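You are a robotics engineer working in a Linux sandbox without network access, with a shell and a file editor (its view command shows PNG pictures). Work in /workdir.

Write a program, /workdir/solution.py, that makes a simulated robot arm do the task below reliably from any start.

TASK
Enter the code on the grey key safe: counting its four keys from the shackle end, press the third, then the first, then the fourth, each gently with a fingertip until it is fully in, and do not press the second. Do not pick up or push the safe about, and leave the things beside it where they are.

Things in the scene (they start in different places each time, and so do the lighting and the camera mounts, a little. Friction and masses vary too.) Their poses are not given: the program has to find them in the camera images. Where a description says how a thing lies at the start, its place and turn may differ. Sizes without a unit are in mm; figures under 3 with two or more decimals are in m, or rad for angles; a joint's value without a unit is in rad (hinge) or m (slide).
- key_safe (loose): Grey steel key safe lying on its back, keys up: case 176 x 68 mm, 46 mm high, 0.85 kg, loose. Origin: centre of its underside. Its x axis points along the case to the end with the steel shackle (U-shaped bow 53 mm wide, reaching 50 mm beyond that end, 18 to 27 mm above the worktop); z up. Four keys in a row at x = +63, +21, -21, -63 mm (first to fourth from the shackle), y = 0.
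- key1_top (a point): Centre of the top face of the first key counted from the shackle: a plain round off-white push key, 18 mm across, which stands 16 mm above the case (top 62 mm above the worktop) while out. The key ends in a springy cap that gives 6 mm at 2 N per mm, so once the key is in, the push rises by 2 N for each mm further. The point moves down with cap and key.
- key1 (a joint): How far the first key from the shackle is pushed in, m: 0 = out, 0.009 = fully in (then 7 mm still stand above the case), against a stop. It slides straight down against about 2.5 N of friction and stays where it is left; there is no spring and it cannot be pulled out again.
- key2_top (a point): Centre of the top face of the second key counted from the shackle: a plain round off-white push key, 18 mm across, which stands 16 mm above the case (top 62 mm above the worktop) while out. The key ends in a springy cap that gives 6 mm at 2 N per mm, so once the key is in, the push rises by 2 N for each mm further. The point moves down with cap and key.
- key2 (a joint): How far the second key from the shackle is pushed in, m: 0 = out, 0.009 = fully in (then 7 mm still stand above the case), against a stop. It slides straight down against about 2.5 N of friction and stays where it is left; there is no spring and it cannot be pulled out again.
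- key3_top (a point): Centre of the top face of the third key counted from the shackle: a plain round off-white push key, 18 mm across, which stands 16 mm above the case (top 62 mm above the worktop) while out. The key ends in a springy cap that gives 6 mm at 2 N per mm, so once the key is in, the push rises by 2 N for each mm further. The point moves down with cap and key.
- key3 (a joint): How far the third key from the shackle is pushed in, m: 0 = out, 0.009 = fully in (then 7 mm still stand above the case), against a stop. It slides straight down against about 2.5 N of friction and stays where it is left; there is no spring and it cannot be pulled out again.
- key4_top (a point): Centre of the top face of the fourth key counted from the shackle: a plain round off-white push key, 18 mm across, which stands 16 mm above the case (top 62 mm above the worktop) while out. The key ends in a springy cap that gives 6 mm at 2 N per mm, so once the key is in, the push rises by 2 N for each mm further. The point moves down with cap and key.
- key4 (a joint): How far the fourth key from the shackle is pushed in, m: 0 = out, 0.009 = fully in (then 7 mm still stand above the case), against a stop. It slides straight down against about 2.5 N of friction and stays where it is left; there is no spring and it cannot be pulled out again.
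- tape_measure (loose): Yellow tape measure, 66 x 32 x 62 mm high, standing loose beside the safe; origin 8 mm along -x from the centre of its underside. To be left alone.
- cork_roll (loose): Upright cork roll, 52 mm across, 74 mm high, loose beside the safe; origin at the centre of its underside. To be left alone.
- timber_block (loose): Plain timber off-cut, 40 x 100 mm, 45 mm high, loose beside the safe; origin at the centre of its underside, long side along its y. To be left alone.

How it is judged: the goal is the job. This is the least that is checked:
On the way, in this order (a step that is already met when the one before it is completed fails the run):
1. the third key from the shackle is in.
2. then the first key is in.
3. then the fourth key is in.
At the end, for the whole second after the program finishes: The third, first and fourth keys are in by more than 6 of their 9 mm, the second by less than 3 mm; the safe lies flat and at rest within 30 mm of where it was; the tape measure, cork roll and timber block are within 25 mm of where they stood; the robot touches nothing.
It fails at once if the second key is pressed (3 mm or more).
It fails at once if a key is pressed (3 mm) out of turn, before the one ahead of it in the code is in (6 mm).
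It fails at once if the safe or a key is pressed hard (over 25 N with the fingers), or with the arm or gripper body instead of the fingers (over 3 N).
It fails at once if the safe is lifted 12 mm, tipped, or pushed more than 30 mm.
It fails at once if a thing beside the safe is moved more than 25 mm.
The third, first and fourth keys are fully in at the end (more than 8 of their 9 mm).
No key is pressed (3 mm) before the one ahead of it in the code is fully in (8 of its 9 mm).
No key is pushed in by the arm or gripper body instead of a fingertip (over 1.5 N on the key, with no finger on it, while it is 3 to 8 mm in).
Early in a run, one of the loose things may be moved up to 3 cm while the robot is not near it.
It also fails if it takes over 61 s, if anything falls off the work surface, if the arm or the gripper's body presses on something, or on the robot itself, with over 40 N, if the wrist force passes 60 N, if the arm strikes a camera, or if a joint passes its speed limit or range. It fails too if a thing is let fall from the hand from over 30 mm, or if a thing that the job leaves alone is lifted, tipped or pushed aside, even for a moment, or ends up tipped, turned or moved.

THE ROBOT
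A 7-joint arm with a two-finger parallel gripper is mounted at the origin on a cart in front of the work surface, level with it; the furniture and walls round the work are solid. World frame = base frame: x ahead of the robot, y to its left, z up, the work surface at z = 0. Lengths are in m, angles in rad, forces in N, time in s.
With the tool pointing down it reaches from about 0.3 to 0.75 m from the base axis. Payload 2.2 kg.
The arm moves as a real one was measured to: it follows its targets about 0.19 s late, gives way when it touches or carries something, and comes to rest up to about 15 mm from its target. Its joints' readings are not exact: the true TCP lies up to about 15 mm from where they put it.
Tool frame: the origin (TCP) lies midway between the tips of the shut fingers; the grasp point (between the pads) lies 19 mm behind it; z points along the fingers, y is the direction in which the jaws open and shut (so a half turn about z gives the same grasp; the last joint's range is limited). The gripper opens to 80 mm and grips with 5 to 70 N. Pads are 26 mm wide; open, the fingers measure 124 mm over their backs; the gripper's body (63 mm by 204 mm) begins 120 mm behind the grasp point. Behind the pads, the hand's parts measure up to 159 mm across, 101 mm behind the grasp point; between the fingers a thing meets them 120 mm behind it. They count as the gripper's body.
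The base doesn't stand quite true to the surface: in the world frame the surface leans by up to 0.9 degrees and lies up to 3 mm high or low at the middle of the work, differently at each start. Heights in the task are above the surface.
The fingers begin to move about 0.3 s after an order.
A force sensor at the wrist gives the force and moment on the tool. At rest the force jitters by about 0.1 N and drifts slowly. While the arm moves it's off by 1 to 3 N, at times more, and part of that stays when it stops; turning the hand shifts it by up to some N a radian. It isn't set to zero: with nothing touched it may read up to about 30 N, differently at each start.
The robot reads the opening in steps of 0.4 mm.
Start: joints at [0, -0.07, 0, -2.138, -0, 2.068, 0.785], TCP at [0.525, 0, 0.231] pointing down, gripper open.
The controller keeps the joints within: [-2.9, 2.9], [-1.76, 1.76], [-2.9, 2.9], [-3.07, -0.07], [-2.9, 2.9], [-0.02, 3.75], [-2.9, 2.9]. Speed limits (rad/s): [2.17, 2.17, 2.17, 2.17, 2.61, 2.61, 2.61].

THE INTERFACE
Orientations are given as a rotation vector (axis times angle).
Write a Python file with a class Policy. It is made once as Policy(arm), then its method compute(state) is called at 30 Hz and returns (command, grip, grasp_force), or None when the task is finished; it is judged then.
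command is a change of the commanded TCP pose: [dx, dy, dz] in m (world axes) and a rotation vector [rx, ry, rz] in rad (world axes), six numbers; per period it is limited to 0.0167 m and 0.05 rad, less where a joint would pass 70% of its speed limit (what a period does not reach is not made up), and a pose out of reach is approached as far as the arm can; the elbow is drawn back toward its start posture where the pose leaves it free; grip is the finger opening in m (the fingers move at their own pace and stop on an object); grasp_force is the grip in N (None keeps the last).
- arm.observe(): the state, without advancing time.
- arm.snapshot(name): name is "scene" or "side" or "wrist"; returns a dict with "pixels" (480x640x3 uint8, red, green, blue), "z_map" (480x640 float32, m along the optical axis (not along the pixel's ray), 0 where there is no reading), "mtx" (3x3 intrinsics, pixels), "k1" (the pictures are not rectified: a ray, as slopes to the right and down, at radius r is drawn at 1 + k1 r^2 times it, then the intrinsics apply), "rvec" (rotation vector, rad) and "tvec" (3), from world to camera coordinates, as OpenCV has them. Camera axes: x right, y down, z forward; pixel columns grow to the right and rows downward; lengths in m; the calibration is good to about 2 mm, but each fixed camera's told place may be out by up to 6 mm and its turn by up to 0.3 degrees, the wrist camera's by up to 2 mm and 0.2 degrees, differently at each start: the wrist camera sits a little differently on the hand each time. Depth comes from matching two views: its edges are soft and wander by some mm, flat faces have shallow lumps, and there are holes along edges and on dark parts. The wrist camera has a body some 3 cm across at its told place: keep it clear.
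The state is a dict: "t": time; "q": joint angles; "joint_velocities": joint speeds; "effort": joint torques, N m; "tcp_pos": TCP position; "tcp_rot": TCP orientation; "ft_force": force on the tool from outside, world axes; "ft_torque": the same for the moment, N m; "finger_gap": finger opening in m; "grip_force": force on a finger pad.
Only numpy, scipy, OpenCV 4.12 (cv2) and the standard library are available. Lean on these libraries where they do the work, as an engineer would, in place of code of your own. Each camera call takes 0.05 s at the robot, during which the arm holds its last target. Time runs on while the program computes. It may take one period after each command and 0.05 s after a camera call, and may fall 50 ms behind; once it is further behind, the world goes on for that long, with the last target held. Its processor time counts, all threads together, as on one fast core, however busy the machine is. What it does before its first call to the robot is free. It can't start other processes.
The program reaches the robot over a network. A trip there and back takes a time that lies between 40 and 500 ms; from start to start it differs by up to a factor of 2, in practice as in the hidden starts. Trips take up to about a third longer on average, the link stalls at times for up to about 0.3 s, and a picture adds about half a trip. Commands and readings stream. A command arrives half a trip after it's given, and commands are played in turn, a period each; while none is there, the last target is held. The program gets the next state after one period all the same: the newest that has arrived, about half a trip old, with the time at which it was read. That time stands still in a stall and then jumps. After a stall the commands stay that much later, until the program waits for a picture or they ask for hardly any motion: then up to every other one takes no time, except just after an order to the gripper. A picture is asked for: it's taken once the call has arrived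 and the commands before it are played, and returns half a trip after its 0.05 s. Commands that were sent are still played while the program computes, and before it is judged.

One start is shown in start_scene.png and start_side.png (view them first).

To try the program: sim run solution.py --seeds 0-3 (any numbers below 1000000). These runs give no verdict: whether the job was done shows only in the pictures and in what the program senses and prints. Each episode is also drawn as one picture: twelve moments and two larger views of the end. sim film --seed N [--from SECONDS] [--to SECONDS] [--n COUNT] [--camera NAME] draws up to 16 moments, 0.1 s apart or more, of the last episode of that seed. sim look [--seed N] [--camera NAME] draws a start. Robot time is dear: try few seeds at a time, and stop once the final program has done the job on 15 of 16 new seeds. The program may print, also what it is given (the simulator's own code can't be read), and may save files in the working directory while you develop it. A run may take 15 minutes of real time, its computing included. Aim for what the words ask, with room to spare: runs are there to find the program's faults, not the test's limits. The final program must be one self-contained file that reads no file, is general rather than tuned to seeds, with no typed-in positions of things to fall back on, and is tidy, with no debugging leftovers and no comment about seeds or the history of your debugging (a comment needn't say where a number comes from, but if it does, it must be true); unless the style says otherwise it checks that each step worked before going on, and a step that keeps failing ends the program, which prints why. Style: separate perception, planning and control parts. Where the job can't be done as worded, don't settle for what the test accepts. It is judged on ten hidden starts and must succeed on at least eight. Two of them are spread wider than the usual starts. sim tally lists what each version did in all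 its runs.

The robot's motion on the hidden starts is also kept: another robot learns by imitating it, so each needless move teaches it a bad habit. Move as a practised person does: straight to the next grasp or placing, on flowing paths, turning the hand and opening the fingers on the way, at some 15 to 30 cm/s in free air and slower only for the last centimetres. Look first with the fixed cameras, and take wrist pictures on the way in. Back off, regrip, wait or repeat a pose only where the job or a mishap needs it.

View /workdir/start_scene.png

View /workdir/start_side.png

```bash
cd /workdir; ls -la; sim --help; sim run --help; sim look --help; sim film --help; nproc; python3 -c "import matplotlib; print(matplotlib.__version__)"
```

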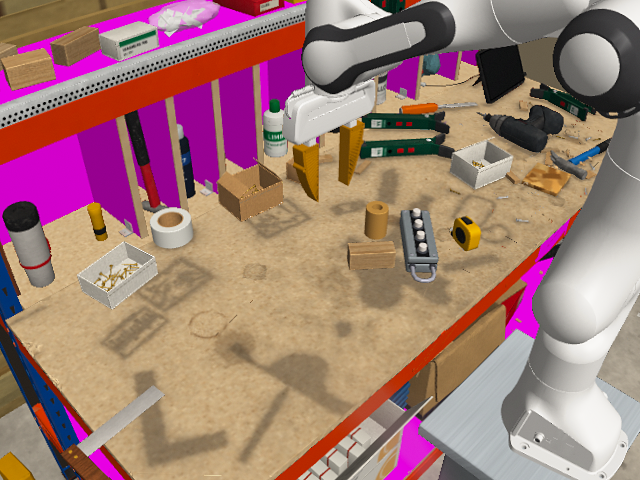

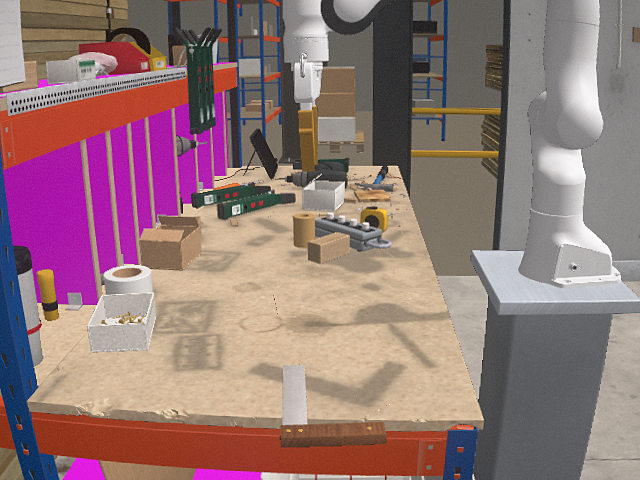

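```text
total 1016
drwxr-xr-x  3 agent agent   4096 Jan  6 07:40 .
drwxr-xr-x 23 root  root    4096 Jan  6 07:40 ..
drwxr-xr-x  2 agent agent   4096 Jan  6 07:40 pics
-rw-r--r--  1 agent agent 486598 Jan  1  1970 start_scene.png
-rw-r--r--  1 agent agent 539613 Jan  1  1970 start_side.png
usage: sim [-h] {run,look,film,tally} ...

positional arguments:
  {run,look,film,tally}

options:
  -h, --help            show this help message and exit
usage: sim run [-h] [--seeds SEEDS] [--film] program

positional arguments:
  program

options:
  -h, --help     show this help message and exit
  --seeds SEEDS
  --film
usage: sim look [-h] [--seed SEED] [--camera CAMERA]

options:
  -h, --help       show this help message and exit
  --seed SEED
  --camera CAMERA
usage: sim film [-h] [--seed SEED] [--from START] [--to STOP] [--n N]
                [--camera CAMERA]

options:
  -h, --help       show this help message and exit
  --seed SEED
  --from START
  --to STOP
  --n N
  --camera CAMERA
4
Traceback (most recent call last):
  File "<string>", line 1, in <module>
    import matplotlib; print(matplotlib.__version__)
    ^^^^^^^^^^^^^^^^^
ModuleNotFoundError: No module named 'matplotlib'
```

```bash
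cd /workdir; for s in 1 2 3 4 5 6; do sim look --seed $s --camera scene; done; sim look --seed 1 --camera wrist; ls pics; sim tally
```

```text
picture: /workdir/pics/look_1.png
picture: /workdir/pics/look_2.png
picture: /workdir/pics/look_3.png
picture: /workdir/pics/look_4.png
picture: /workdir/pics/look_5.png
picture: /workdir/pics/look_6.png
picture: /workdir/pics/look_7.png
look_1.png
look_2.png
look_3.png
look_4.png
look_5.png
look_6.png
look_7.png
no runs yet
```

```bash
cd /workdir; python3 -c "
import cv2,numpy as np
im=[cv2.imread(f'pics/look_{i}.png') for i in range(1,8)]
print([i.shape for i in im])
cv2.imwrite('m.png',np.vstack([np.hstack(im[:3]),np.hstack(im[3:6])]))"
```

View /workdir/m.png

View /workdir/pics/look_7.png

```text
[(480, 640, 3), (480, 640, 3), (480, 640, 3), (480, 640, 3), (480, 640, 3), (480, 640, 3), (480, 640, 3)]
```

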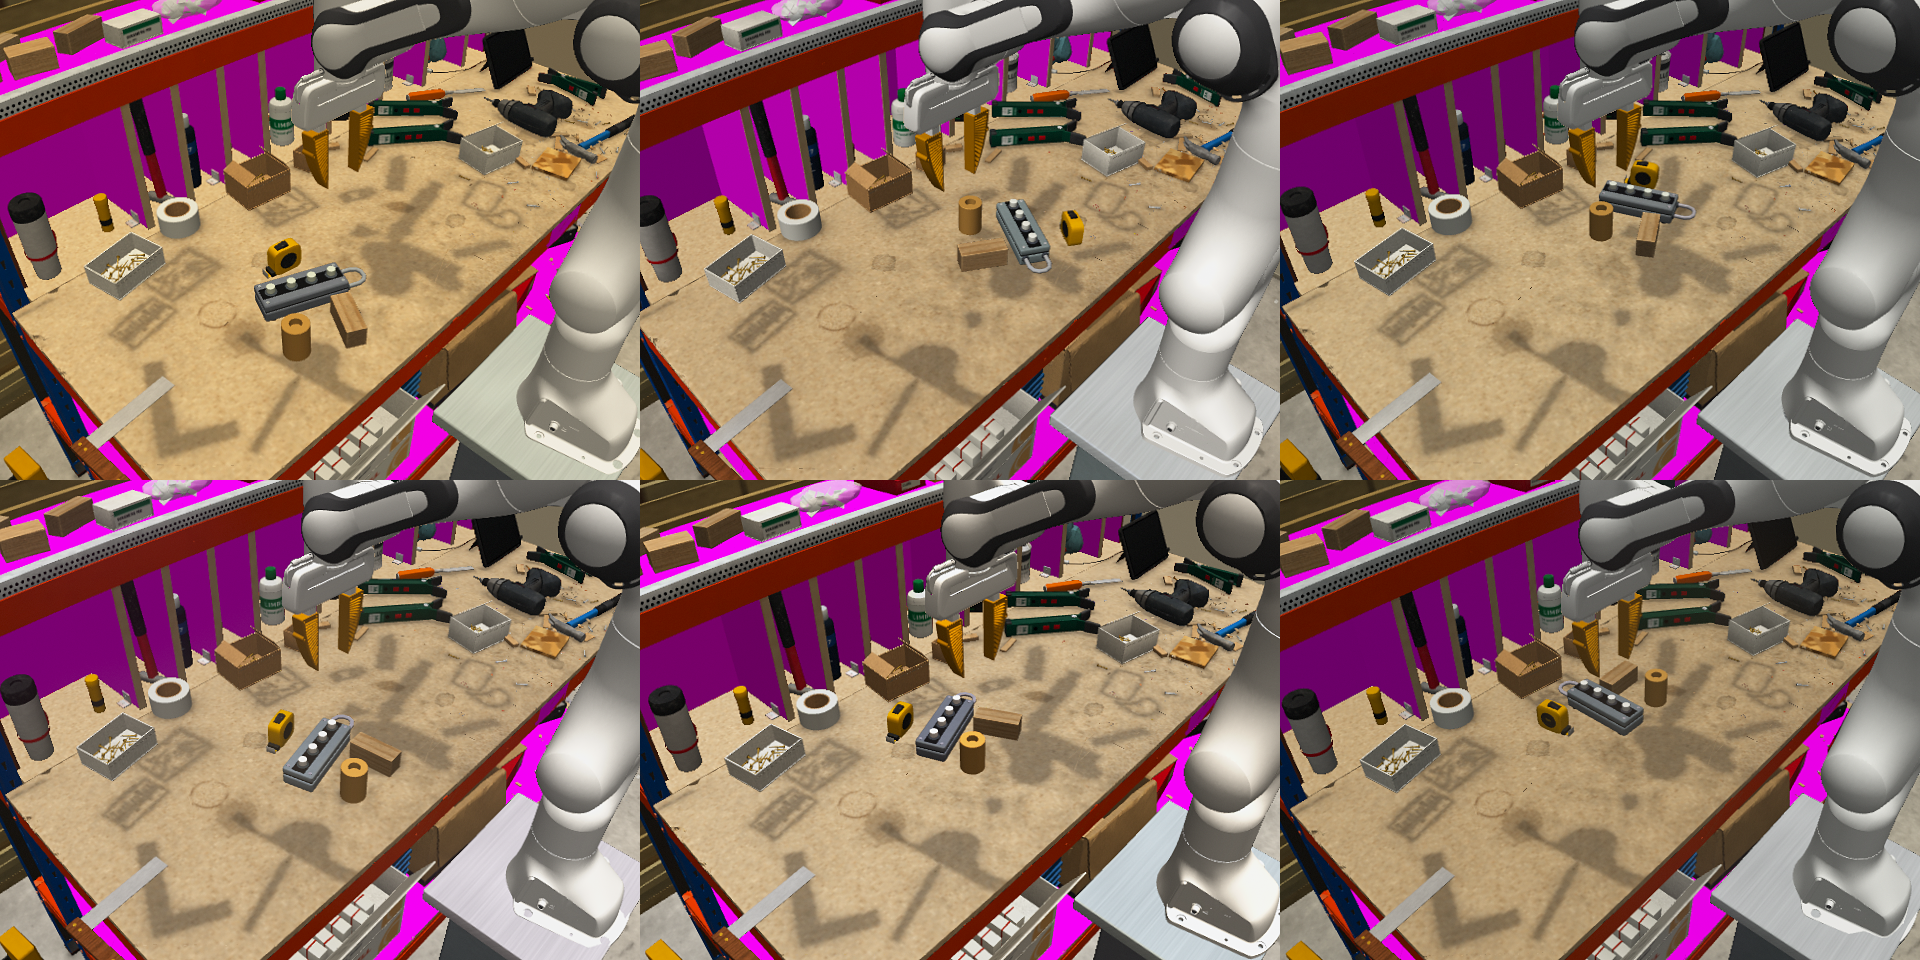

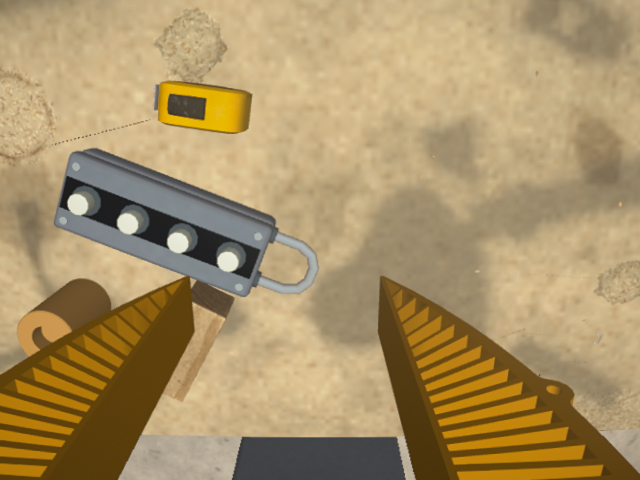

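```bash
cd /workdir; mkdir -p d; cat > probe.py <<'E'
import numpy as np, pickle, time, os
class Policy:
    def __init__(s, arm):
        s.arm=arm; s.log=[]; s.snaps=[]; s.g=s.run(); s.st=None
    def snap(s,n):
        a=s.arm.observe(); p=s.arm.snapshot(n); b=s.arm.observe()
        s.snaps.append((n,p,a,b)); print(n,a['t'],b['t'],b['tcp_pos'])
    def mv(s,d,T,r=(0,0,0)):
        n=int(T*30); u=np.linspace(0,1,n+1); w=np.diff(u**3*(10-15*u+6*u*u))
        for k in w: yield np.r_[np.array(d)*k,np.array(r)*k]
    def hold(s,T):
        for i in range(int(T*30)): yield np.zeros(6)
    def run(s):
        for n in ('scene','side','wrist'): s.snap(n)
        yield from s.hold(1.5)
        s.snap('wrist')
        yield from s.mv([-.05,.06,-.1],1.0)
        yield from s.hold(1.5)
        s.snap('wrist'); s.snap('scene'); s.snap('side')
        yield from s.mv([0,-.084,0],.7)
        yield from s.hold(1.5)
        s.snap('wrist')
        yield from s.mv([0.042,0,0],.6)
        yield from s.hold(1.5)
        s.snap('wrist')
        yield from s.mv([0.004,0.004,0],.3)
        yield from s.hold(1.)
        yield from s.mv([0,0,-.025],1.)
        yield from s.hold(1.)
        s.snap('wrist')
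        yield from s.mv([0,0,.025],.4)
        yield from s.hold(1.)
        s.snap('wrist')
    def compute(s,st):
        try: c=next(s.g)
        except StopIteration:
            k=len(os.listdir('d')); pickle.dump((s.log,s.snaps),open(f'd/probe{k}.pkl','wb')); return None
        s.log.append((st,c)); return c,0.0,20
E
sim run probe.py --seeds 1-3; ls d
```

```text
seed 1: ran (18.81 s)
  peaks (forces smoothed over 0.04 s; joint_speed as a share of its limit): {'wrist_N': 1.58, 'joint_speed': 0.24}
  printed:
    scene 0.0 0.275 [5.24432496e-01 6.18198688e-07 2.29255487e-01]
    side 0.275 0.6583 [ 5.24429142e-01 -2.46275010e-06  2.29252705e-01]
    wrist 0.6583 1.075 [5.24433132e-01 3.60628688e-07 2.29256130e-01]
    wrist 2.5833 2.975 [5.24431641e-01 2.88860003e-06 2.29253594e-01]
    wrist 5.475 5.925 [0.47120061 0.05768714 0.12841003]
    scene 5.925 6.3167 [0.47119759 0.05770039 0.12841135]
    side 6.3167 6.6667 [0.47119896 0.05769946 0.12841423]
    wrist 8.8667 9.3167 [ 0.47336216 -0.02217035  0.12774848]
    wrist 11.3917 11.85 [ 0.51228065 -0.02315598  0.12766124]
    wrist 15.125 15.5333 [ 0.51530008 -0.01985782  0.1048698 ]
    wrist 16.9833 17.3833 [ 0.52365197 -0.01992621  0.12434134]
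seed 2: ran (18.28 s, 0.05 s of it while the program computed)
  peaks (forces smoothed over 0.04 s; joint_speed as a share of its limit): {'wrist_N': 1.52, 'joint_speed': 0.23}
  printed:
    scene 0.0 0.2417 [ 5.24426555e-01 -3.80642930e-07  2.29269485e-01]
    side 0.2417 0.5833 [5.24428175e-01 2.85995601e-07 2.29268146e-01]
    wrist 0.5833 0.925 [5.24430268e-01 5.93454409e-07 2.29273391e-01]
    wrist 2.425 2.8 [ 5.24427552e-01 -7.63187527e-07  2.29270246e-01]
    wrist 5.3 5.675 [0.47114462 0.05767982 0.12846593]
    scene 5.675 6.0167 [0.47114283 0.0576945  0.12846851]
    side 6.0167 6.3833 [0.47114483 0.05769068 0.12847015]
    wrist 8.5667 8.9417 [ 0.47331412 -0.02213543  0.12780843]
    wrist 11.05 11.4 [ 0.51222279 -0.02313033  0.12769229]
    wrist 14.7 15.0667 [ 0.51532574 -0.0198377   0.10488811]
    wrist 16.4583 16.7917 [ 0.52365215 -0.0199079   0.12430429]
seed 3: ran (18.35 s)
  peaks (forces smoothed over 0.04 s; joint_speed as a share of its limit): {'wrist_N': 1.43, 'joint_speed': 0.24}
  printed:
    scene 0.0 0.25 [5.24418328e-01 1.35633292e-06 2.29278018e-01]
    side 0.25 0.6167 [5.24420765e-01 1.68059906e-06 2.29279155e-01]
    wrist 0.6167 0.9583 [5.24421795e-01 1.95356080e-06 2.29281190e-01]
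    wrist 2.4583 2.8167 [ 5.24419916e-01 -5.33392369e-06  2.29278498e-01]
    wrist 5.3167 5.7 [0.47117861 0.05768498 0.12842225]
    scene 5.7 6.0417 [0.47117673 0.05770159 0.12842388]
    side 6.0417 6.4167 [0.47117727 0.0576951  0.12842277]
    wrist 8.6167 9.0667 [ 0.47334121 -0.02209465  0.12775853]
    wrist 11.0833 11.5167 [ 0.51224089 -0.02311638  0.12769788]
    wrist 14.825 15.1833 [ 0.51532365 -0.0198172   0.10489742]
    wrist 16.5917 16.925 [ 0.52367207 -0.01989389  0.12432344]
seed 1 drawn, picture: /workdir/pics/film_3_1.png
seed 2 drawn, picture: /workdir/pics/film_3_2.png
seed 3 drawn, picture: /workdir/pics/film_3_3.png
3 run
probe0.pkl
probe1.pkl
probe2.pkl
```

```bash
cd /workdir; cat > v.py <<'E'
import pickle,cv2,numpy as np
from scipy.spatial.transform import Rotation as R
np.set_printoptions(precision=4,suppress=True,linewidth=170)
for k in range(3):
    log,sn=pickle.load(open(f'd/probe{k}.pkl','rb'))
    for n,p,a,b in sn:
        Rc=R.from_rotvec(np.ravel(p['rvec'])).as_matrix(); c=-Rc.T@np.ravel(p['tvec'])
        if n=='wrist':
            Rt=R.from_rotvec(b['tcp_rot']).as_matrix()
            print(n,Rt.T@(c-b['tcp_pos']),R.from_matrix(Rt.T@Rc.T).as_rotvec(),b['finger_gap'],b['tcp_rot'])
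        else: print(n,c,p['mtx'].ravel(),p['k1'])
    print(p['mtx'],p['k1'],p.keys())
log,sn=pickle.load(open(f'd/probe0.pkl','rb'))
def dv(z,lo,hi): 
    o=cv2.applyColorMap(np.clip((z-lo)/(hi-lo)*255,0,255).astype('u1'),cv2.COLORMAP_TURBO);o[z==0]=0;return o
ids=[3,4,9]
cv2.imwrite('m.png',np.vstack([np.hstack([sn[i][1]['pixels'][...,::-1] for i in ids]),np.hstack([dv(sn[i][1]['z_map'],.08,.42) for i in ids]),np.hstack([dv(sn[0][1]['z_map'],.6,1.4),dv(sn[1][1]['z_map'],.6,1.6),sn[5][1]['pixels'][...,::-1]])]))
tg=log[0][0]['tcp_pos'].copy()
for i,(s,c) in enumerate(log):
    tg+=c[:3]
    if i%3==0: print(i,round(s['t'],3),tg,(s['tcp_pos']-tg)*1e3,s['ft_force'].round(2),round(s['finger_gap'],4))
E
python3 v.py
```

View /workdir/m.png

```text
scene [-0.1754  0.701   0.8915] [627.8934   0.     324.2957   0.     627.8934 244.5897   0.       0.       1.    ] -0.1469055450935149
side [0.4355 1.2739 0.4631] [632.5123   0.     310.3222   0.     632.5123 232.083    0.       0.       1.    ] -0.22565677094258307
wrist [ 0.0827  0.0141 -0.1844] [-0.2213 -0.221   1.5601] 0.08041 [ 3.1416  0.     -0.0059]
wrist [ 0.0827  0.0141 -0.1844] [-0.2213 -0.2209  1.5601] 0.000374 [ 3.1416  0.     -0.006 ]
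wrist [ 0.0827  0.014  -0.1844] [-0.2214 -0.2208  1.56  ] 0.000374 [ 3.1356  0.016  -0.0338]
scene [-0.1754  0.701   0.8915] [627.8934   0.     324.2957   0.     627.8934 244.5897   0.       0.       1.    ] -0.1469055450935149
side [0.4355 1.2739 0.4631] [632.5123   0.     310.3222   0.     632.5123 232.083    0.       0.       1.    ] -0.22565677094258307
wrist [ 0.0827  0.0143 -0.1844] [-0.2212 -0.2211  1.5605] 0.000374 [-3.1369  0.0221  0.0369]
wrist [ 0.0827  0.0141 -0.1844] [-0.2214 -0.2209  1.5601] 0.000374 [ 3.1407 -0.0167 -0.0071]
wrist [ 0.0827  0.0141 -0.1844] [-0.2213 -0.2209  1.5601] 0.000374 [ 3.1401 -0.0055 -0.0305]
wrist [ 0.0827  0.0141 -0.1844] [-0.2213 -0.2209  1.5601] 0.000374 [ 3.1401 -0.0053  0.0093]
[[469.2045   0.     317.8066]
 [  0.     469.2045 235.7961]
 [  0.       0.       1.    ]] -0.0845611457380869 dict_keys(['pixels', 'z_map', 'mtx', 'k1', 'rvec', 'tvec'])
scene [-0.1767  0.7181  0.8814] [627.8934   0.     324.2957   0.     627.8934 244.5897   0.       0.       1.    ] -0.1469055450935149
side [0.407  1.2743 0.449 ] [632.5123   0.     310.3222   0.     632.5123 232.083    0.       0.       1.    ] -0.22565677094258307
wrist [ 0.0827  0.0141 -0.1844] [-0.2213 -0.2209  1.5601] 0.08041 [-3.1416 -0.      0.0059]
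wrist [ 0.0827  0.0141 -0.1844] [-0.2213 -0.2209  1.5601] 0.000374 [ 3.1416 -0.     -0.006 ]
wrist [ 0.0827  0.014  -0.1844] [-0.2214 -0.2208  1.5601] 0.000374 [ 3.1356  0.016  -0.0339]
scene [-0.1767  0.7181  0.8814] [627.8934   0.     324.2957   0.     627.8934 244.5897   0.       0.       1.    ] -0.1469055450935149
side [0.407  1.2743 0.449 ] [632.5123   0.     310.3222   0.     632.5123 232.083    0.       0.       1.    ] -0.22565677094258307
wrist [ 0.0827  0.0143 -0.1844] [-0.2212 -0.2211  1.5604] 0.000374 [-3.1369  0.0225  0.037 ]
wrist [ 0.0827  0.0141 -0.1844] [-0.2214 -0.2209  1.5601] 0.000374 [ 3.1407 -0.0172 -0.007 ]
wrist [ 0.0827  0.0141 -0.1844] [-0.2213 -0.2209  1.5601] 0.000374 [ 3.1401 -0.006  -0.0304]
wrist [ 0.0827  0.0141 -0.1844] [-0.2213 -0.2209  1.5601] 0.000374 [ 3.1401 -0.0058  0.0093]
[[469.2045   0.     317.8066]
 [  0.     469.2045 235.7961]
 [  0.       0.       1.    ]] -0.0845611457380869 dict_keys(['pixels', 'z_map', 'mtx', 'k1', 'rvec', 'tvec'])
scene [-0.1412  0.7297  0.8883] [627.8934   0.     324.2957   0.     627.8934 244.5897   0.       0.       1.    ] -0.1469055450935149
side [0.4373 1.2841 0.4555] [632.5123   0.     310.3222   0.     632.5123 232.083    0.       0.       1.    ] -0.22565677094258307
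wrist [ 0.0827  0.0141 -0.1844] [-0.2213 -0.2209  1.5601] 0.08041 [ 3.1416  0.     -0.006 ]
wrist [ 0.0827  0.0141 -0.1844] [-0.2213 -0.2209  1.5601] 0.000374 [-3.1416 -0.      0.006 ]
wrist [ 0.0827  0.014  -0.1844] [-0.2214 -0.2208  1.56  ] 0.000374 [ 3.1357  0.016  -0.034 ]
scene [-0.1412  0.7297  0.8883] [627.8934   0.     324.2957   0.     627.8934 244.5897   0.       0.       1.    ] -0.1469055450935149
side [0.4373 1.2841 0.4555] [632.5123   0.     310.3222   0.     632.5123 232.083    0.       0.       1.    ] -0.22565677094258307
wrist [ 0.0827  0.0144 -0.1844] [-0.2212 -0.2211  1.5606] 0.000374 [-3.137   0.0217  0.0371]
wrist [ 0.0827  0.0141 -0.1844] [-0.2214 -0.2209  1.5601] 0.000374 [ 3.1407 -0.0163 -0.0067]
wrist [ 0.0827  0.0141 -0.1844] [-0.2213 -0.2209  1.5601] 0.000374 [ 3.1401 -0.0051 -0.0305]
wrist [ 0.0827  0.0141 -0.1844] [-0.2213 -0.2209  1.5601] 0.000374 [ 3.1401 -0.005   0.0093]
[[469.2045   0.     317.8066]
 [  0.     469.2045 235.7961]
 [  0.       0.       1.    ]] -0.0845611457380869 dict_keys(['pixels', 'z_map', 'mtx', 'k1', 'rvec', 'tvec'])
0 0.0 [0.5244 0.     0.2293] [0. 0. 0.] [-0.19 -1.71 -6.92] 0.0804
3 1.025 [0.5244 0.     0.2293] [ 0.0001 -0.0043  0.0028] [-0.2  -1.7  -6.85] 0.0804
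6 1.133 [0.5244 0.     0.2293] [-0.003  -0.0051 -0.0001] [-0.2  -1.75 -6.9 ] 0.0804
9 1.233 [0.5244 0.     0.2293] [-0.0036 -0.0041 -0.0014] [-0.23 -1.72 -6.91] 0.0804
12 1.333 [0.5244 0.     0.2293] [-0.0036 -0.0013  0.0002] [-0.17 -1.83 -6.9 ] 0.0804
15 1.433 [0.5244 0.     0.2293] [ 0.0002 -0.0005  0.0005] [-0.07 -1.75 -6.93] 0.0804
18 1.533 [0.5244 0.     0.2293] [-0.0023 -0.0021 -0.0001] [-0.16 -1.78 -7.  ] 0.0737
21 1.617 [0.5244 0.     0.2293] [-0.0008 -0.0031  0.0021] [-0.12 -1.77 -6.91] 0.0654
24 1.717 [0.5244 0.     0.2293] [-0.004  -0.0032 -0.0052] [-0.17 -1.69 -6.84] 0.0557
27 1.833 [0.5244 0.     0.2293] [-0.0036 -0.0043 -0.0008] [-0.11 -1.81 -6.89] 0.0441
30 1.925 [0.5244 0.     0.2293] [-0.0025 -0.002   0.0003] [-0.24 -1.74 -6.9 ] 0.0348
33 2.033 [0.5244 0.     0.2293] [-0.0022 -0.0062 -0.0008] [-0.18 -1.8  -6.89] 0.0239
36 2.133 [0.5244 0.     0.2293] [-0.0003 -0.0043  0.002 ] [-0.18 -1.73 -6.86] 0.0138
39 2.233 [0.5244 0.     0.2293] [-0.0033 -0.0024 -0.0017] [-0.14 -1.71 -6.91] 0.0041
42 2.3 [0.5244 0.     0.2293] [-0.0041 -0.0034 -0.0014] [-0.13 -1.74 -6.9 ] 0.0011
45 2.425 [0.5244 0.     0.2292] [ 0.0138 -0.0237  0.0327] [-0.14 -1.66 -6.88] 0.0004
48 2.9 [0.5235 0.0012 0.2273] [ 0.9606 -1.1539  1.9226] [-0.21 -1.8  -6.94] 0.0004
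51 3.0 [0.5201 0.0052 0.2206] [ 4.3347 -5.2097  8.6715] [-0.1  -1.77 -6.81] 0.0004
54 3.1 [0.5139 0.0126 0.2083] [ 10.4875 -12.595   20.9827] [-0.2  -1.74 -6.95] 0.0004
57 3.175 [0.5056 0.0226 0.1916] [ 18.822  -22.5891  37.6462] [-0.17 -1.77 -6.85] 0.0004
60 3.3 [0.4963 0.0337 0.173 ] [ 27.0765 -33.718   55.1021] [ 0.34 -2.36 -6.1 ] 0.0004
63 3.4 [0.4875 0.0443 0.1554] [ 32.4085 -43.1026  68.0462] [ 0.17 -2.43 -5.83] 0.0004
66 3.492 [0.4805 0.0527 0.1415] [ 35.644  -47.2767  72.9599] [-0.18 -2.55 -5.69] 0.0004
69 3.592 [0.4762 0.0579 0.1328] [ 33.919  -44.1091  66.9722] [ 0.36 -2.46 -6.13] 0.0004
72 3.692 [0.4746 0.0598 0.1295] [ 27.8055 -35.4464  53.1558] [-0.03 -2.61 -6.01] 0.0004
75 3.792 [0.4744 0.06   0.1293] [ 18.6398 -24.1985  35.424 ] [-0.6  -1.5  -6.82] 0.0004
78 3.875 [0.4744 0.06   0.1293] [ 10.7255 -15.5881  21.6659] [-0.67 -0.95 -6.63] 0.0004
81 3.983 [0.4744 0.06   0.1293] [ 2.2133 -7.4432  8.0246] [ 0.03 -0.56 -7.95] 0.0004
84 4.1 [0.4744 0.06   0.1293] [-2.9401 -3.5571  0.5424] [-0.5  -1.65 -7.53] 0.0004
87 4.2 [0.4744 0.06   0.1293] [-3.8658 -3.1767 -0.971 ] [-0.53 -2.17 -6.97] 0.0004
90 4.3 [0.4744 0.06   0.1293] [-3.4501 -3.1218 -0.8741] [-0.03 -1.81 -6.68] 0.0004
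93 4.4 [0.4744 0.06   0.1293] [-3.2556 -3.0979 -0.8246] [ 0.03 -1.8  -6.83] 0.0004
96 4.5 [0.4744 0.06   0.1293] [-3.2109 -3.092  -0.8111] [ 0.07 -1.74 -6.58] 0.0004
99 4.592 [0.4744 0.06   0.1293] [-3.1993 -3.095  -0.809 ] [ 0.01 -1.7  -6.6 ] 0.0004
102 4.7 [0.4744 0.06   0.1293] [-3.1993 -3.0893 -0.8093] [ 0.01 -1.88 -6.51] 0.0004
105 4.8 [0.4744 0.06   0.1293] [-3.1966 -3.0888 -0.8096] [ 0.09 -1.75 -6.59] 0.0004
108 4.875 [0.4744 0.06   0.1293] [-3.1952 -3.0854 -0.8071] [ 0.17 -1.87 -6.64] 0.0004
111 5.0 [0.4744 0.06   0.1293] [-3.2043 -3.0229 -0.8097] [ 0.05 -1.74 -6.76] 0.0004
114 5.075 [0.4744 0.06   0.1293] [-3.2205 -2.9142 -0.812 ] [ 0.12 -1.73 -6.7 ] 0.0004
117 5.2 [0.4744 0.06   0.1293] [-3.2504 -2.6463 -0.809 ] [ 0.06 -1.73 -6.77] 0.0004
120 5.3 [0.4744 0.0599 0.1293] [-3.2724 -2.3542 -0.8064] [-0.06 -1.74 -6.74] 0.0004
123 6.467 [0.4744 0.0557 0.1293] [-3.2834  1.9585 -0.7995] [-0.1  -1.83 -6.59] 0.0004
126 6.583 [0.4744 0.0424 0.1293] [-3.2836 15.317  -0.7996] [-0.07 -1.85 -6.63] 0.0004
129 6.683 [0.4744 0.0217 0.1293] [-3.2874 35.942  -0.8008] [-0.16 -1.79 -6.65] 0.0004
132 6.783 [ 0.4744 -0.      0.1293] [-3.2455 57.4292 -0.799 ] [ 0.04 -1.48 -6.78] 0.0004
135 6.883 [ 0.4744 -0.0163  0.1293] [-2.9386 71.1386 -0.793 ] [ 0.13 -0.99 -6.37] 0.0004
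138 6.983 [ 0.4744 -0.0234  0.1293] [-2.189  70.5572 -0.8417] [ 0.12 -0.83 -6.43] 0.0004
141 7.075 [ 0.4744 -0.024   0.1293] [-1.4013 57.6127 -1.124 ] [ 0.05 -0.49 -7.19] 0.0004
144 7.175 [ 0.4744 -0.024   0.1293] [-0.7398 36.9051 -1.4107] [ 0.5  -1.88 -7.  ] 0.0004
147 7.267 [ 0.4744 -0.024   0.1293] [-0.6246 18.127  -1.4428] [-0.04 -3.59 -5.92] 0.0004
150 7.375 [ 0.4744 -0.024   0.1293] [-1.0393  3.5101 -1.4631] [-0.43 -3.08 -6.58] 0.0004
153 7.483 [ 0.4744 -0.024   0.1293] [-1.2291 -0.4873 -1.4643] [-0.29 -2.47 -7.08] 0.0004
156 7.55 [ 0.4744 -0.024   0.1293] [-1.2242 -0.3968 -1.4644] [-0.27 -1.66 -6.91] 0.0004
159 7.675 [ 0.4744 -0.024   0.1293] [-1.2284 -0.3966 -1.4676] [-0.24 -1.79 -6.99] 0.0004
162 7.775 [ 0.4744 -0.024   0.1293] [-1.231  -0.3887 -1.47  ] [-0.22 -1.71 -7.04] 0.0004
165 7.883 [ 0.4744 -0.024   0.1293] [-1.2257 -0.3584 -1.4668] [-0.36 -1.92 -6.99] 0.0004
168 7.95 [ 0.4744 -0.024   0.1293] [-1.2222 -0.2641 -1.4688] [-0.35 -1.85 -6.96] 0.0004
171 8.05 [ 0.4744 -0.024   0.1293] [-1.2068 -0.0384 -1.4656] [-0.19 -1.76 -6.91] 0.0004
174 8.183 [ 0.4744 -0.024   0.1293] [-1.1887  0.3283 -1.4627] [-0.26 -1.95 -6.82] 0.0004
177 8.25 [ 0.4744 -0.024   0.1293] [-1.1816  0.5037 -1.4653] [-0.31 -1.73 -6.84] 0.0004
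180 8.383 [ 0.4744 -0.024   0.1293] [-1.168   0.8147 -1.4645] [-0.27 -1.85 -6.88] 0.0004
183 8.483 [ 0.4744 -0.024   0.1293] [-1.1564  1.0367 -1.4644] [-0.   -1.92 -6.98] 0.0004
186 8.567 [ 0.4745 -0.024   0.1293] [-1.2108  1.2141 -1.4605] [-0.1  -1.94 -7.06] 0.0004
189 9.05 [ 0.4776 -0.024   0.1293] [-4.3215  1.8669 -1.4589] [ 0.04 -2.   -7.05] 0.0004
192 9.15 [ 0.487  -0.024   0.1293] [-13.6474   1.8368  -1.4562] [ 0.03 -2.04 -7.02] 0.0004
195 9.242 [ 0.4998 -0.024   0.1293] [-26.4543   1.8108  -1.4584] [-0.05 -1.97 -7.04] 0.0004
198 9.35 [ 0.5108 -0.024   0.1293] [-37.3762   1.8182  -1.4364] [ 0.03 -1.9  -6.92] 0.0004
201 9.442 [ 0.5159 -0.024   0.1293] [-41.9644   1.8786  -1.2671] [-0.1  -2.   -7.07] 0.0004
204 9.542 [ 0.5164 -0.024   0.1293] [-39.5917   2.0005  -0.0659] [-0.95 -2.15 -7.56] 0.0004
207 9.617 [ 0.5164 -0.024   0.1293] [-33.7792   1.9954   1.6056] [-1.14 -2.09 -7.21] 0.0004
210 9.742 [ 0.5164 -0.024   0.1293] [-19.9697   1.7259   3.4524] [ 0.44 -2.06 -6.99] 0.0004
213 9.842 [ 0.5164 -0.024   0.1293] [-10.8454   1.3855   2.6218] [ 0.43 -1.9  -6.77] 0.0004
216 9.95 [ 0.5164 -0.024   0.1293] [-6.0607  1.0407  0.2713] [ 0.1  -2.01 -7.12] 0.0004
219 10.042 [ 0.5164 -0.024   0.1293] [-4.8088  0.8604 -1.2848] [-0.14 -1.62 -6.73] 0.0004
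222 10.133 [ 0.5164 -0.024   0.1293] [-4.5494  0.789  -1.8367] [-0.07 -1.94 -7.13] 0.0004
225 10.25 [ 0.5164 -0.024   0.1293] [-4.397   0.7908 -1.7255] [-0.16 -2.06 -7.05] 0.0004
228 10.342 [ 0.5164 -0.024   0.1293] [-4.2677  0.8109 -1.622 ] [-0.19 -1.89 -6.91] 0.0004
231 10.425 [ 0.5164 -0.024   0.1293] [-4.2187  0.8291 -1.5831] [-0.2  -1.88 -7.05] 0.0004
234 10.542 [ 0.5164 -0.024   0.1293] [-4.2089  0.8361 -1.5755] [-0.2  -1.91 -7.06] 0.0004
237 10.65 [ 0.5164 -0.024   0.1293] [-4.2116  0.8445 -1.5789] [-0.18 -1.89 -7.06] 0.0004
240 10.725 [ 0.5164 -0.024   0.1293] [-4.2106  0.8416 -1.5778] [-0.13 -1.82 -7.05] 0.0004
243 10.817 [ 0.5164 -0.024   0.1293] [-4.205   0.8433 -1.5738] [-0.13 -1.96 -7.02] 0.0004
246 10.942 [ 0.5164 -0.024   0.1293] [-4.2092  0.8484 -1.5769] [-0.21 -1.9  -7.04] 0.0004
249 11.05 [ 0.5165 -0.024   0.1293] [-4.2547  0.8066 -1.5778] [-0.14 -1.91 -7.04] 0.0004
252 11.508 [ 0.518  -0.0224  0.1293] [-5.7995 -0.7309 -1.5828] [-0.21 -1.95 -6.96] 0.0004
255 11.608 [ 0.5201 -0.0203  0.1293] [-7.9057 -2.8382 -1.5811] [-0.22 -1.87 -6.97] 0.0004
258 11.708 [ 0.5204 -0.02    0.1293] [-8.2073 -3.1373 -1.5769] [-0.13 -1.99 -7.01] 0.0004
261 11.808 [ 0.5204 -0.02    0.1293] [-8.1246 -3.0138 -1.5138] [-0.07 -2.12 -6.87] 0.0004
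264 11.917 [ 0.5204 -0.02    0.1293] [-7.5024 -2.3054 -1.0962] [-0.3  -2.   -6.75] 0.0004
267 12.008 [ 0.5204 -0.02    0.1293] [-6.2661 -1.1002 -0.5662] [-0.21 -1.97 -6.57] 0.0004
270 12.1 [ 0.5204 -0.02    0.1293] [-5.1481 -0.0788 -0.3302] [-0.09 -1.71 -7.09] 0.0004
273 12.192 [ 0.5204 -0.02    0.1293] [-4.5895  0.3436 -0.4233] [-0.09 -1.77 -6.96] 0.0004
276 12.3 [ 0.5204 -0.02    0.1293] [-4.417   0.3686 -0.6653] [-0.15 -1.85 -6.96] 0.0004
279 12.408 [ 0.5204 -0.02    0.1293] [-4.4049  0.3689 -0.7988] [-0.22 -1.82 -6.98] 0.0004
282 12.517 [ 0.5204 -0.02    0.1293] [-4.4039  0.3653 -0.8091] [-0.12 -1.97 -6.97] 0.0004
285 12.6 [ 0.5204 -0.02    0.1293] [-4.3913  0.3706 -0.7978] [-0.18 -1.99 -7.06] 0.0004
288 12.717 [ 0.5204 -0.02    0.1293] [-4.3756  0.3697 -0.7783] [-0.17 -1.91 -6.93] 0.0004
291 12.817 [ 0.5204 -0.02    0.1288] [-4.3748  0.3759 -0.3034] [-0.23 -1.95 -6.93] 0.0004
294 12.908 [ 0.5204 -0.02    0.1271] [-4.3743  0.3968  1.3808] [-0.12 -1.91 -6.98] 0.0004
297 13.008 [ 0.5204 -0.02    0.124 ] [-4.3686  0.4152  4.4647] [-0.15 -1.89 -6.98] 0.0004
300 13.117 [ 0.5204 -0.02    0.1199] [-4.3693  0.4217  8.6236] [-0.22 -1.91 -6.94] 0.0004
303 13.217 [ 0.5204 -0.02    0.1152] [-4.4456  0.4179 13.0833] [-0.26 -2.   -6.96] 0.0004
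306 13.308 [ 0.5204 -0.02    0.1108] [-4.7384  0.4189 16.7507] [-0.17 -1.58 -6.77] 0.0004
309 13.408 [ 0.5204 -0.02    0.1073] [-5.4502  0.4192 18.4663] [-0.3  -2.01 -6.85] 0.0004
312 13.517 [ 0.5204 -0.02    0.1052] [-6.6216  0.414  17.4793] [-0.38 -1.75 -6.68] 0.0004
315 13.6 [ 0.5204 -0.02    0.1043] [-6.7618  0.3748 15.2179] [-0.46 -2.18 -6.84] 0.0004
318 13.708 [ 0.5204 -0.02    0.1043] [-6.2053  0.2911 10.6785] [-0.47 -2.09 -7.02] 0.0004
321 13.808 [ 0.5204 -0.02    0.1043] [-5.6727  0.2127  6.4699] [-0.11 -2.   -6.86] 0.0004
324 13.917 [ 0.5204 -0.02    0.1043] [-5.3431  0.1571  2.8998] [ 0.09 -1.74 -6.96] 0.0004
327 14.017 [ 0.5204 -0.02    0.1043] [-5.248   0.1283  1.0661] [-0.38 -2.07 -7.24] 0.0004
330 14.117 [ 0.5204 -0.02    0.1043] [-5.2232  0.122   0.5906] [-0.19 -1.75 -7.11] 0.0004
333 14.217 [ 0.5204 -0.02    0.1043] [-5.1442  0.1313  0.6153] [-0.16 -1.75 -6.88] 0.0004
336 14.317 [ 0.5204 -0.02    0.1043] [-5.1135  0.1462  0.6199] [-0.12 -1.65 -6.89] 0.0004
339 14.408 [ 0.5204 -0.02    0.1043] [-5.1081  0.1441  0.6194] [-0.08 -1.8  -6.87] 0.0004
342 14.517 [ 0.5204 -0.02    0.1043] [-5.1012  0.1472  0.6241] [-0.12 -1.75 -7.  ] 0.0004
345 14.583 [ 0.5204 -0.02    0.1043] [-5.1031  0.1548  0.6178] [-0.15 -1.73 -7.01] 0.0004
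348 14.7 [ 0.5204 -0.02    0.1044] [-5.1009  0.1501  0.4932] [-0.12 -1.74 -6.91] 0.0004
351 15.167 [ 0.5204 -0.02    0.1095] [-5.101   0.1567 -4.6241] [-0.19 -1.67 -6.94] 0.0004
354 15.267 [ 0.5204 -0.02    0.1206] [ -5.1028   0.1556 -15.7146] [-0.14 -1.74 -6.94] 0.0004
357 15.375 [ 0.5204 -0.02    0.1284] [ -5.1012   0.1581 -23.488 ] [-0.18 -1.68 -6.98] 0.0004
360 15.475 [ 0.5204 -0.02    0.1293] [ -5.0999   0.1655 -24.3759] [-0.25 -1.73 -6.79] 0.0004
363 15.575 [ 0.5204 -0.02    0.1293] [ -4.2116   0.1574 -23.6036] [-0.72 -1.63 -7.4 ] 0.0004
366 15.65 [ 0.5204 -0.02    0.1293] [ -1.6761   0.1035 -20.7286] [ 0.02 -1.68 -7.44] 0.0004
369 15.767 [ 0.5204 -0.02    0.1293] [  2.0505   0.0421 -13.1771] [ 0.13 -1.05 -6.16] 0.0004
372 15.875 [ 0.5204 -0.02    0.1293] [ 3.2857  0.0525 -7.4877] [-0.15 -1.61 -6.23] 0.0004
375 15.975 [ 0.5204 -0.02    0.1293] [ 3.3867  0.0851 -5.2122] [-0.06 -1.87 -6.58] 0.0004
378 16.075 [ 0.5204 -0.02    0.1293] [ 3.3564  0.0977 -4.9249] [-0.34 -1.75 -6.91] 0.0004
381 16.167 [ 0.5204 -0.02    0.1293] [ 3.2577  0.0898 -4.9546] [-0.29 -1.84 -6.7 ] 0.0004
384 16.275 [ 0.5204 -0.02    0.1293] [ 3.2294  0.0872 -4.9666] [-0.29 -1.97 -6.77] 0.0004
387 16.367 [ 0.5204 -0.02    0.1293] [ 3.2265  0.0791 -4.9634] [-0.21 -1.88 -6.71] 0.0004
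```

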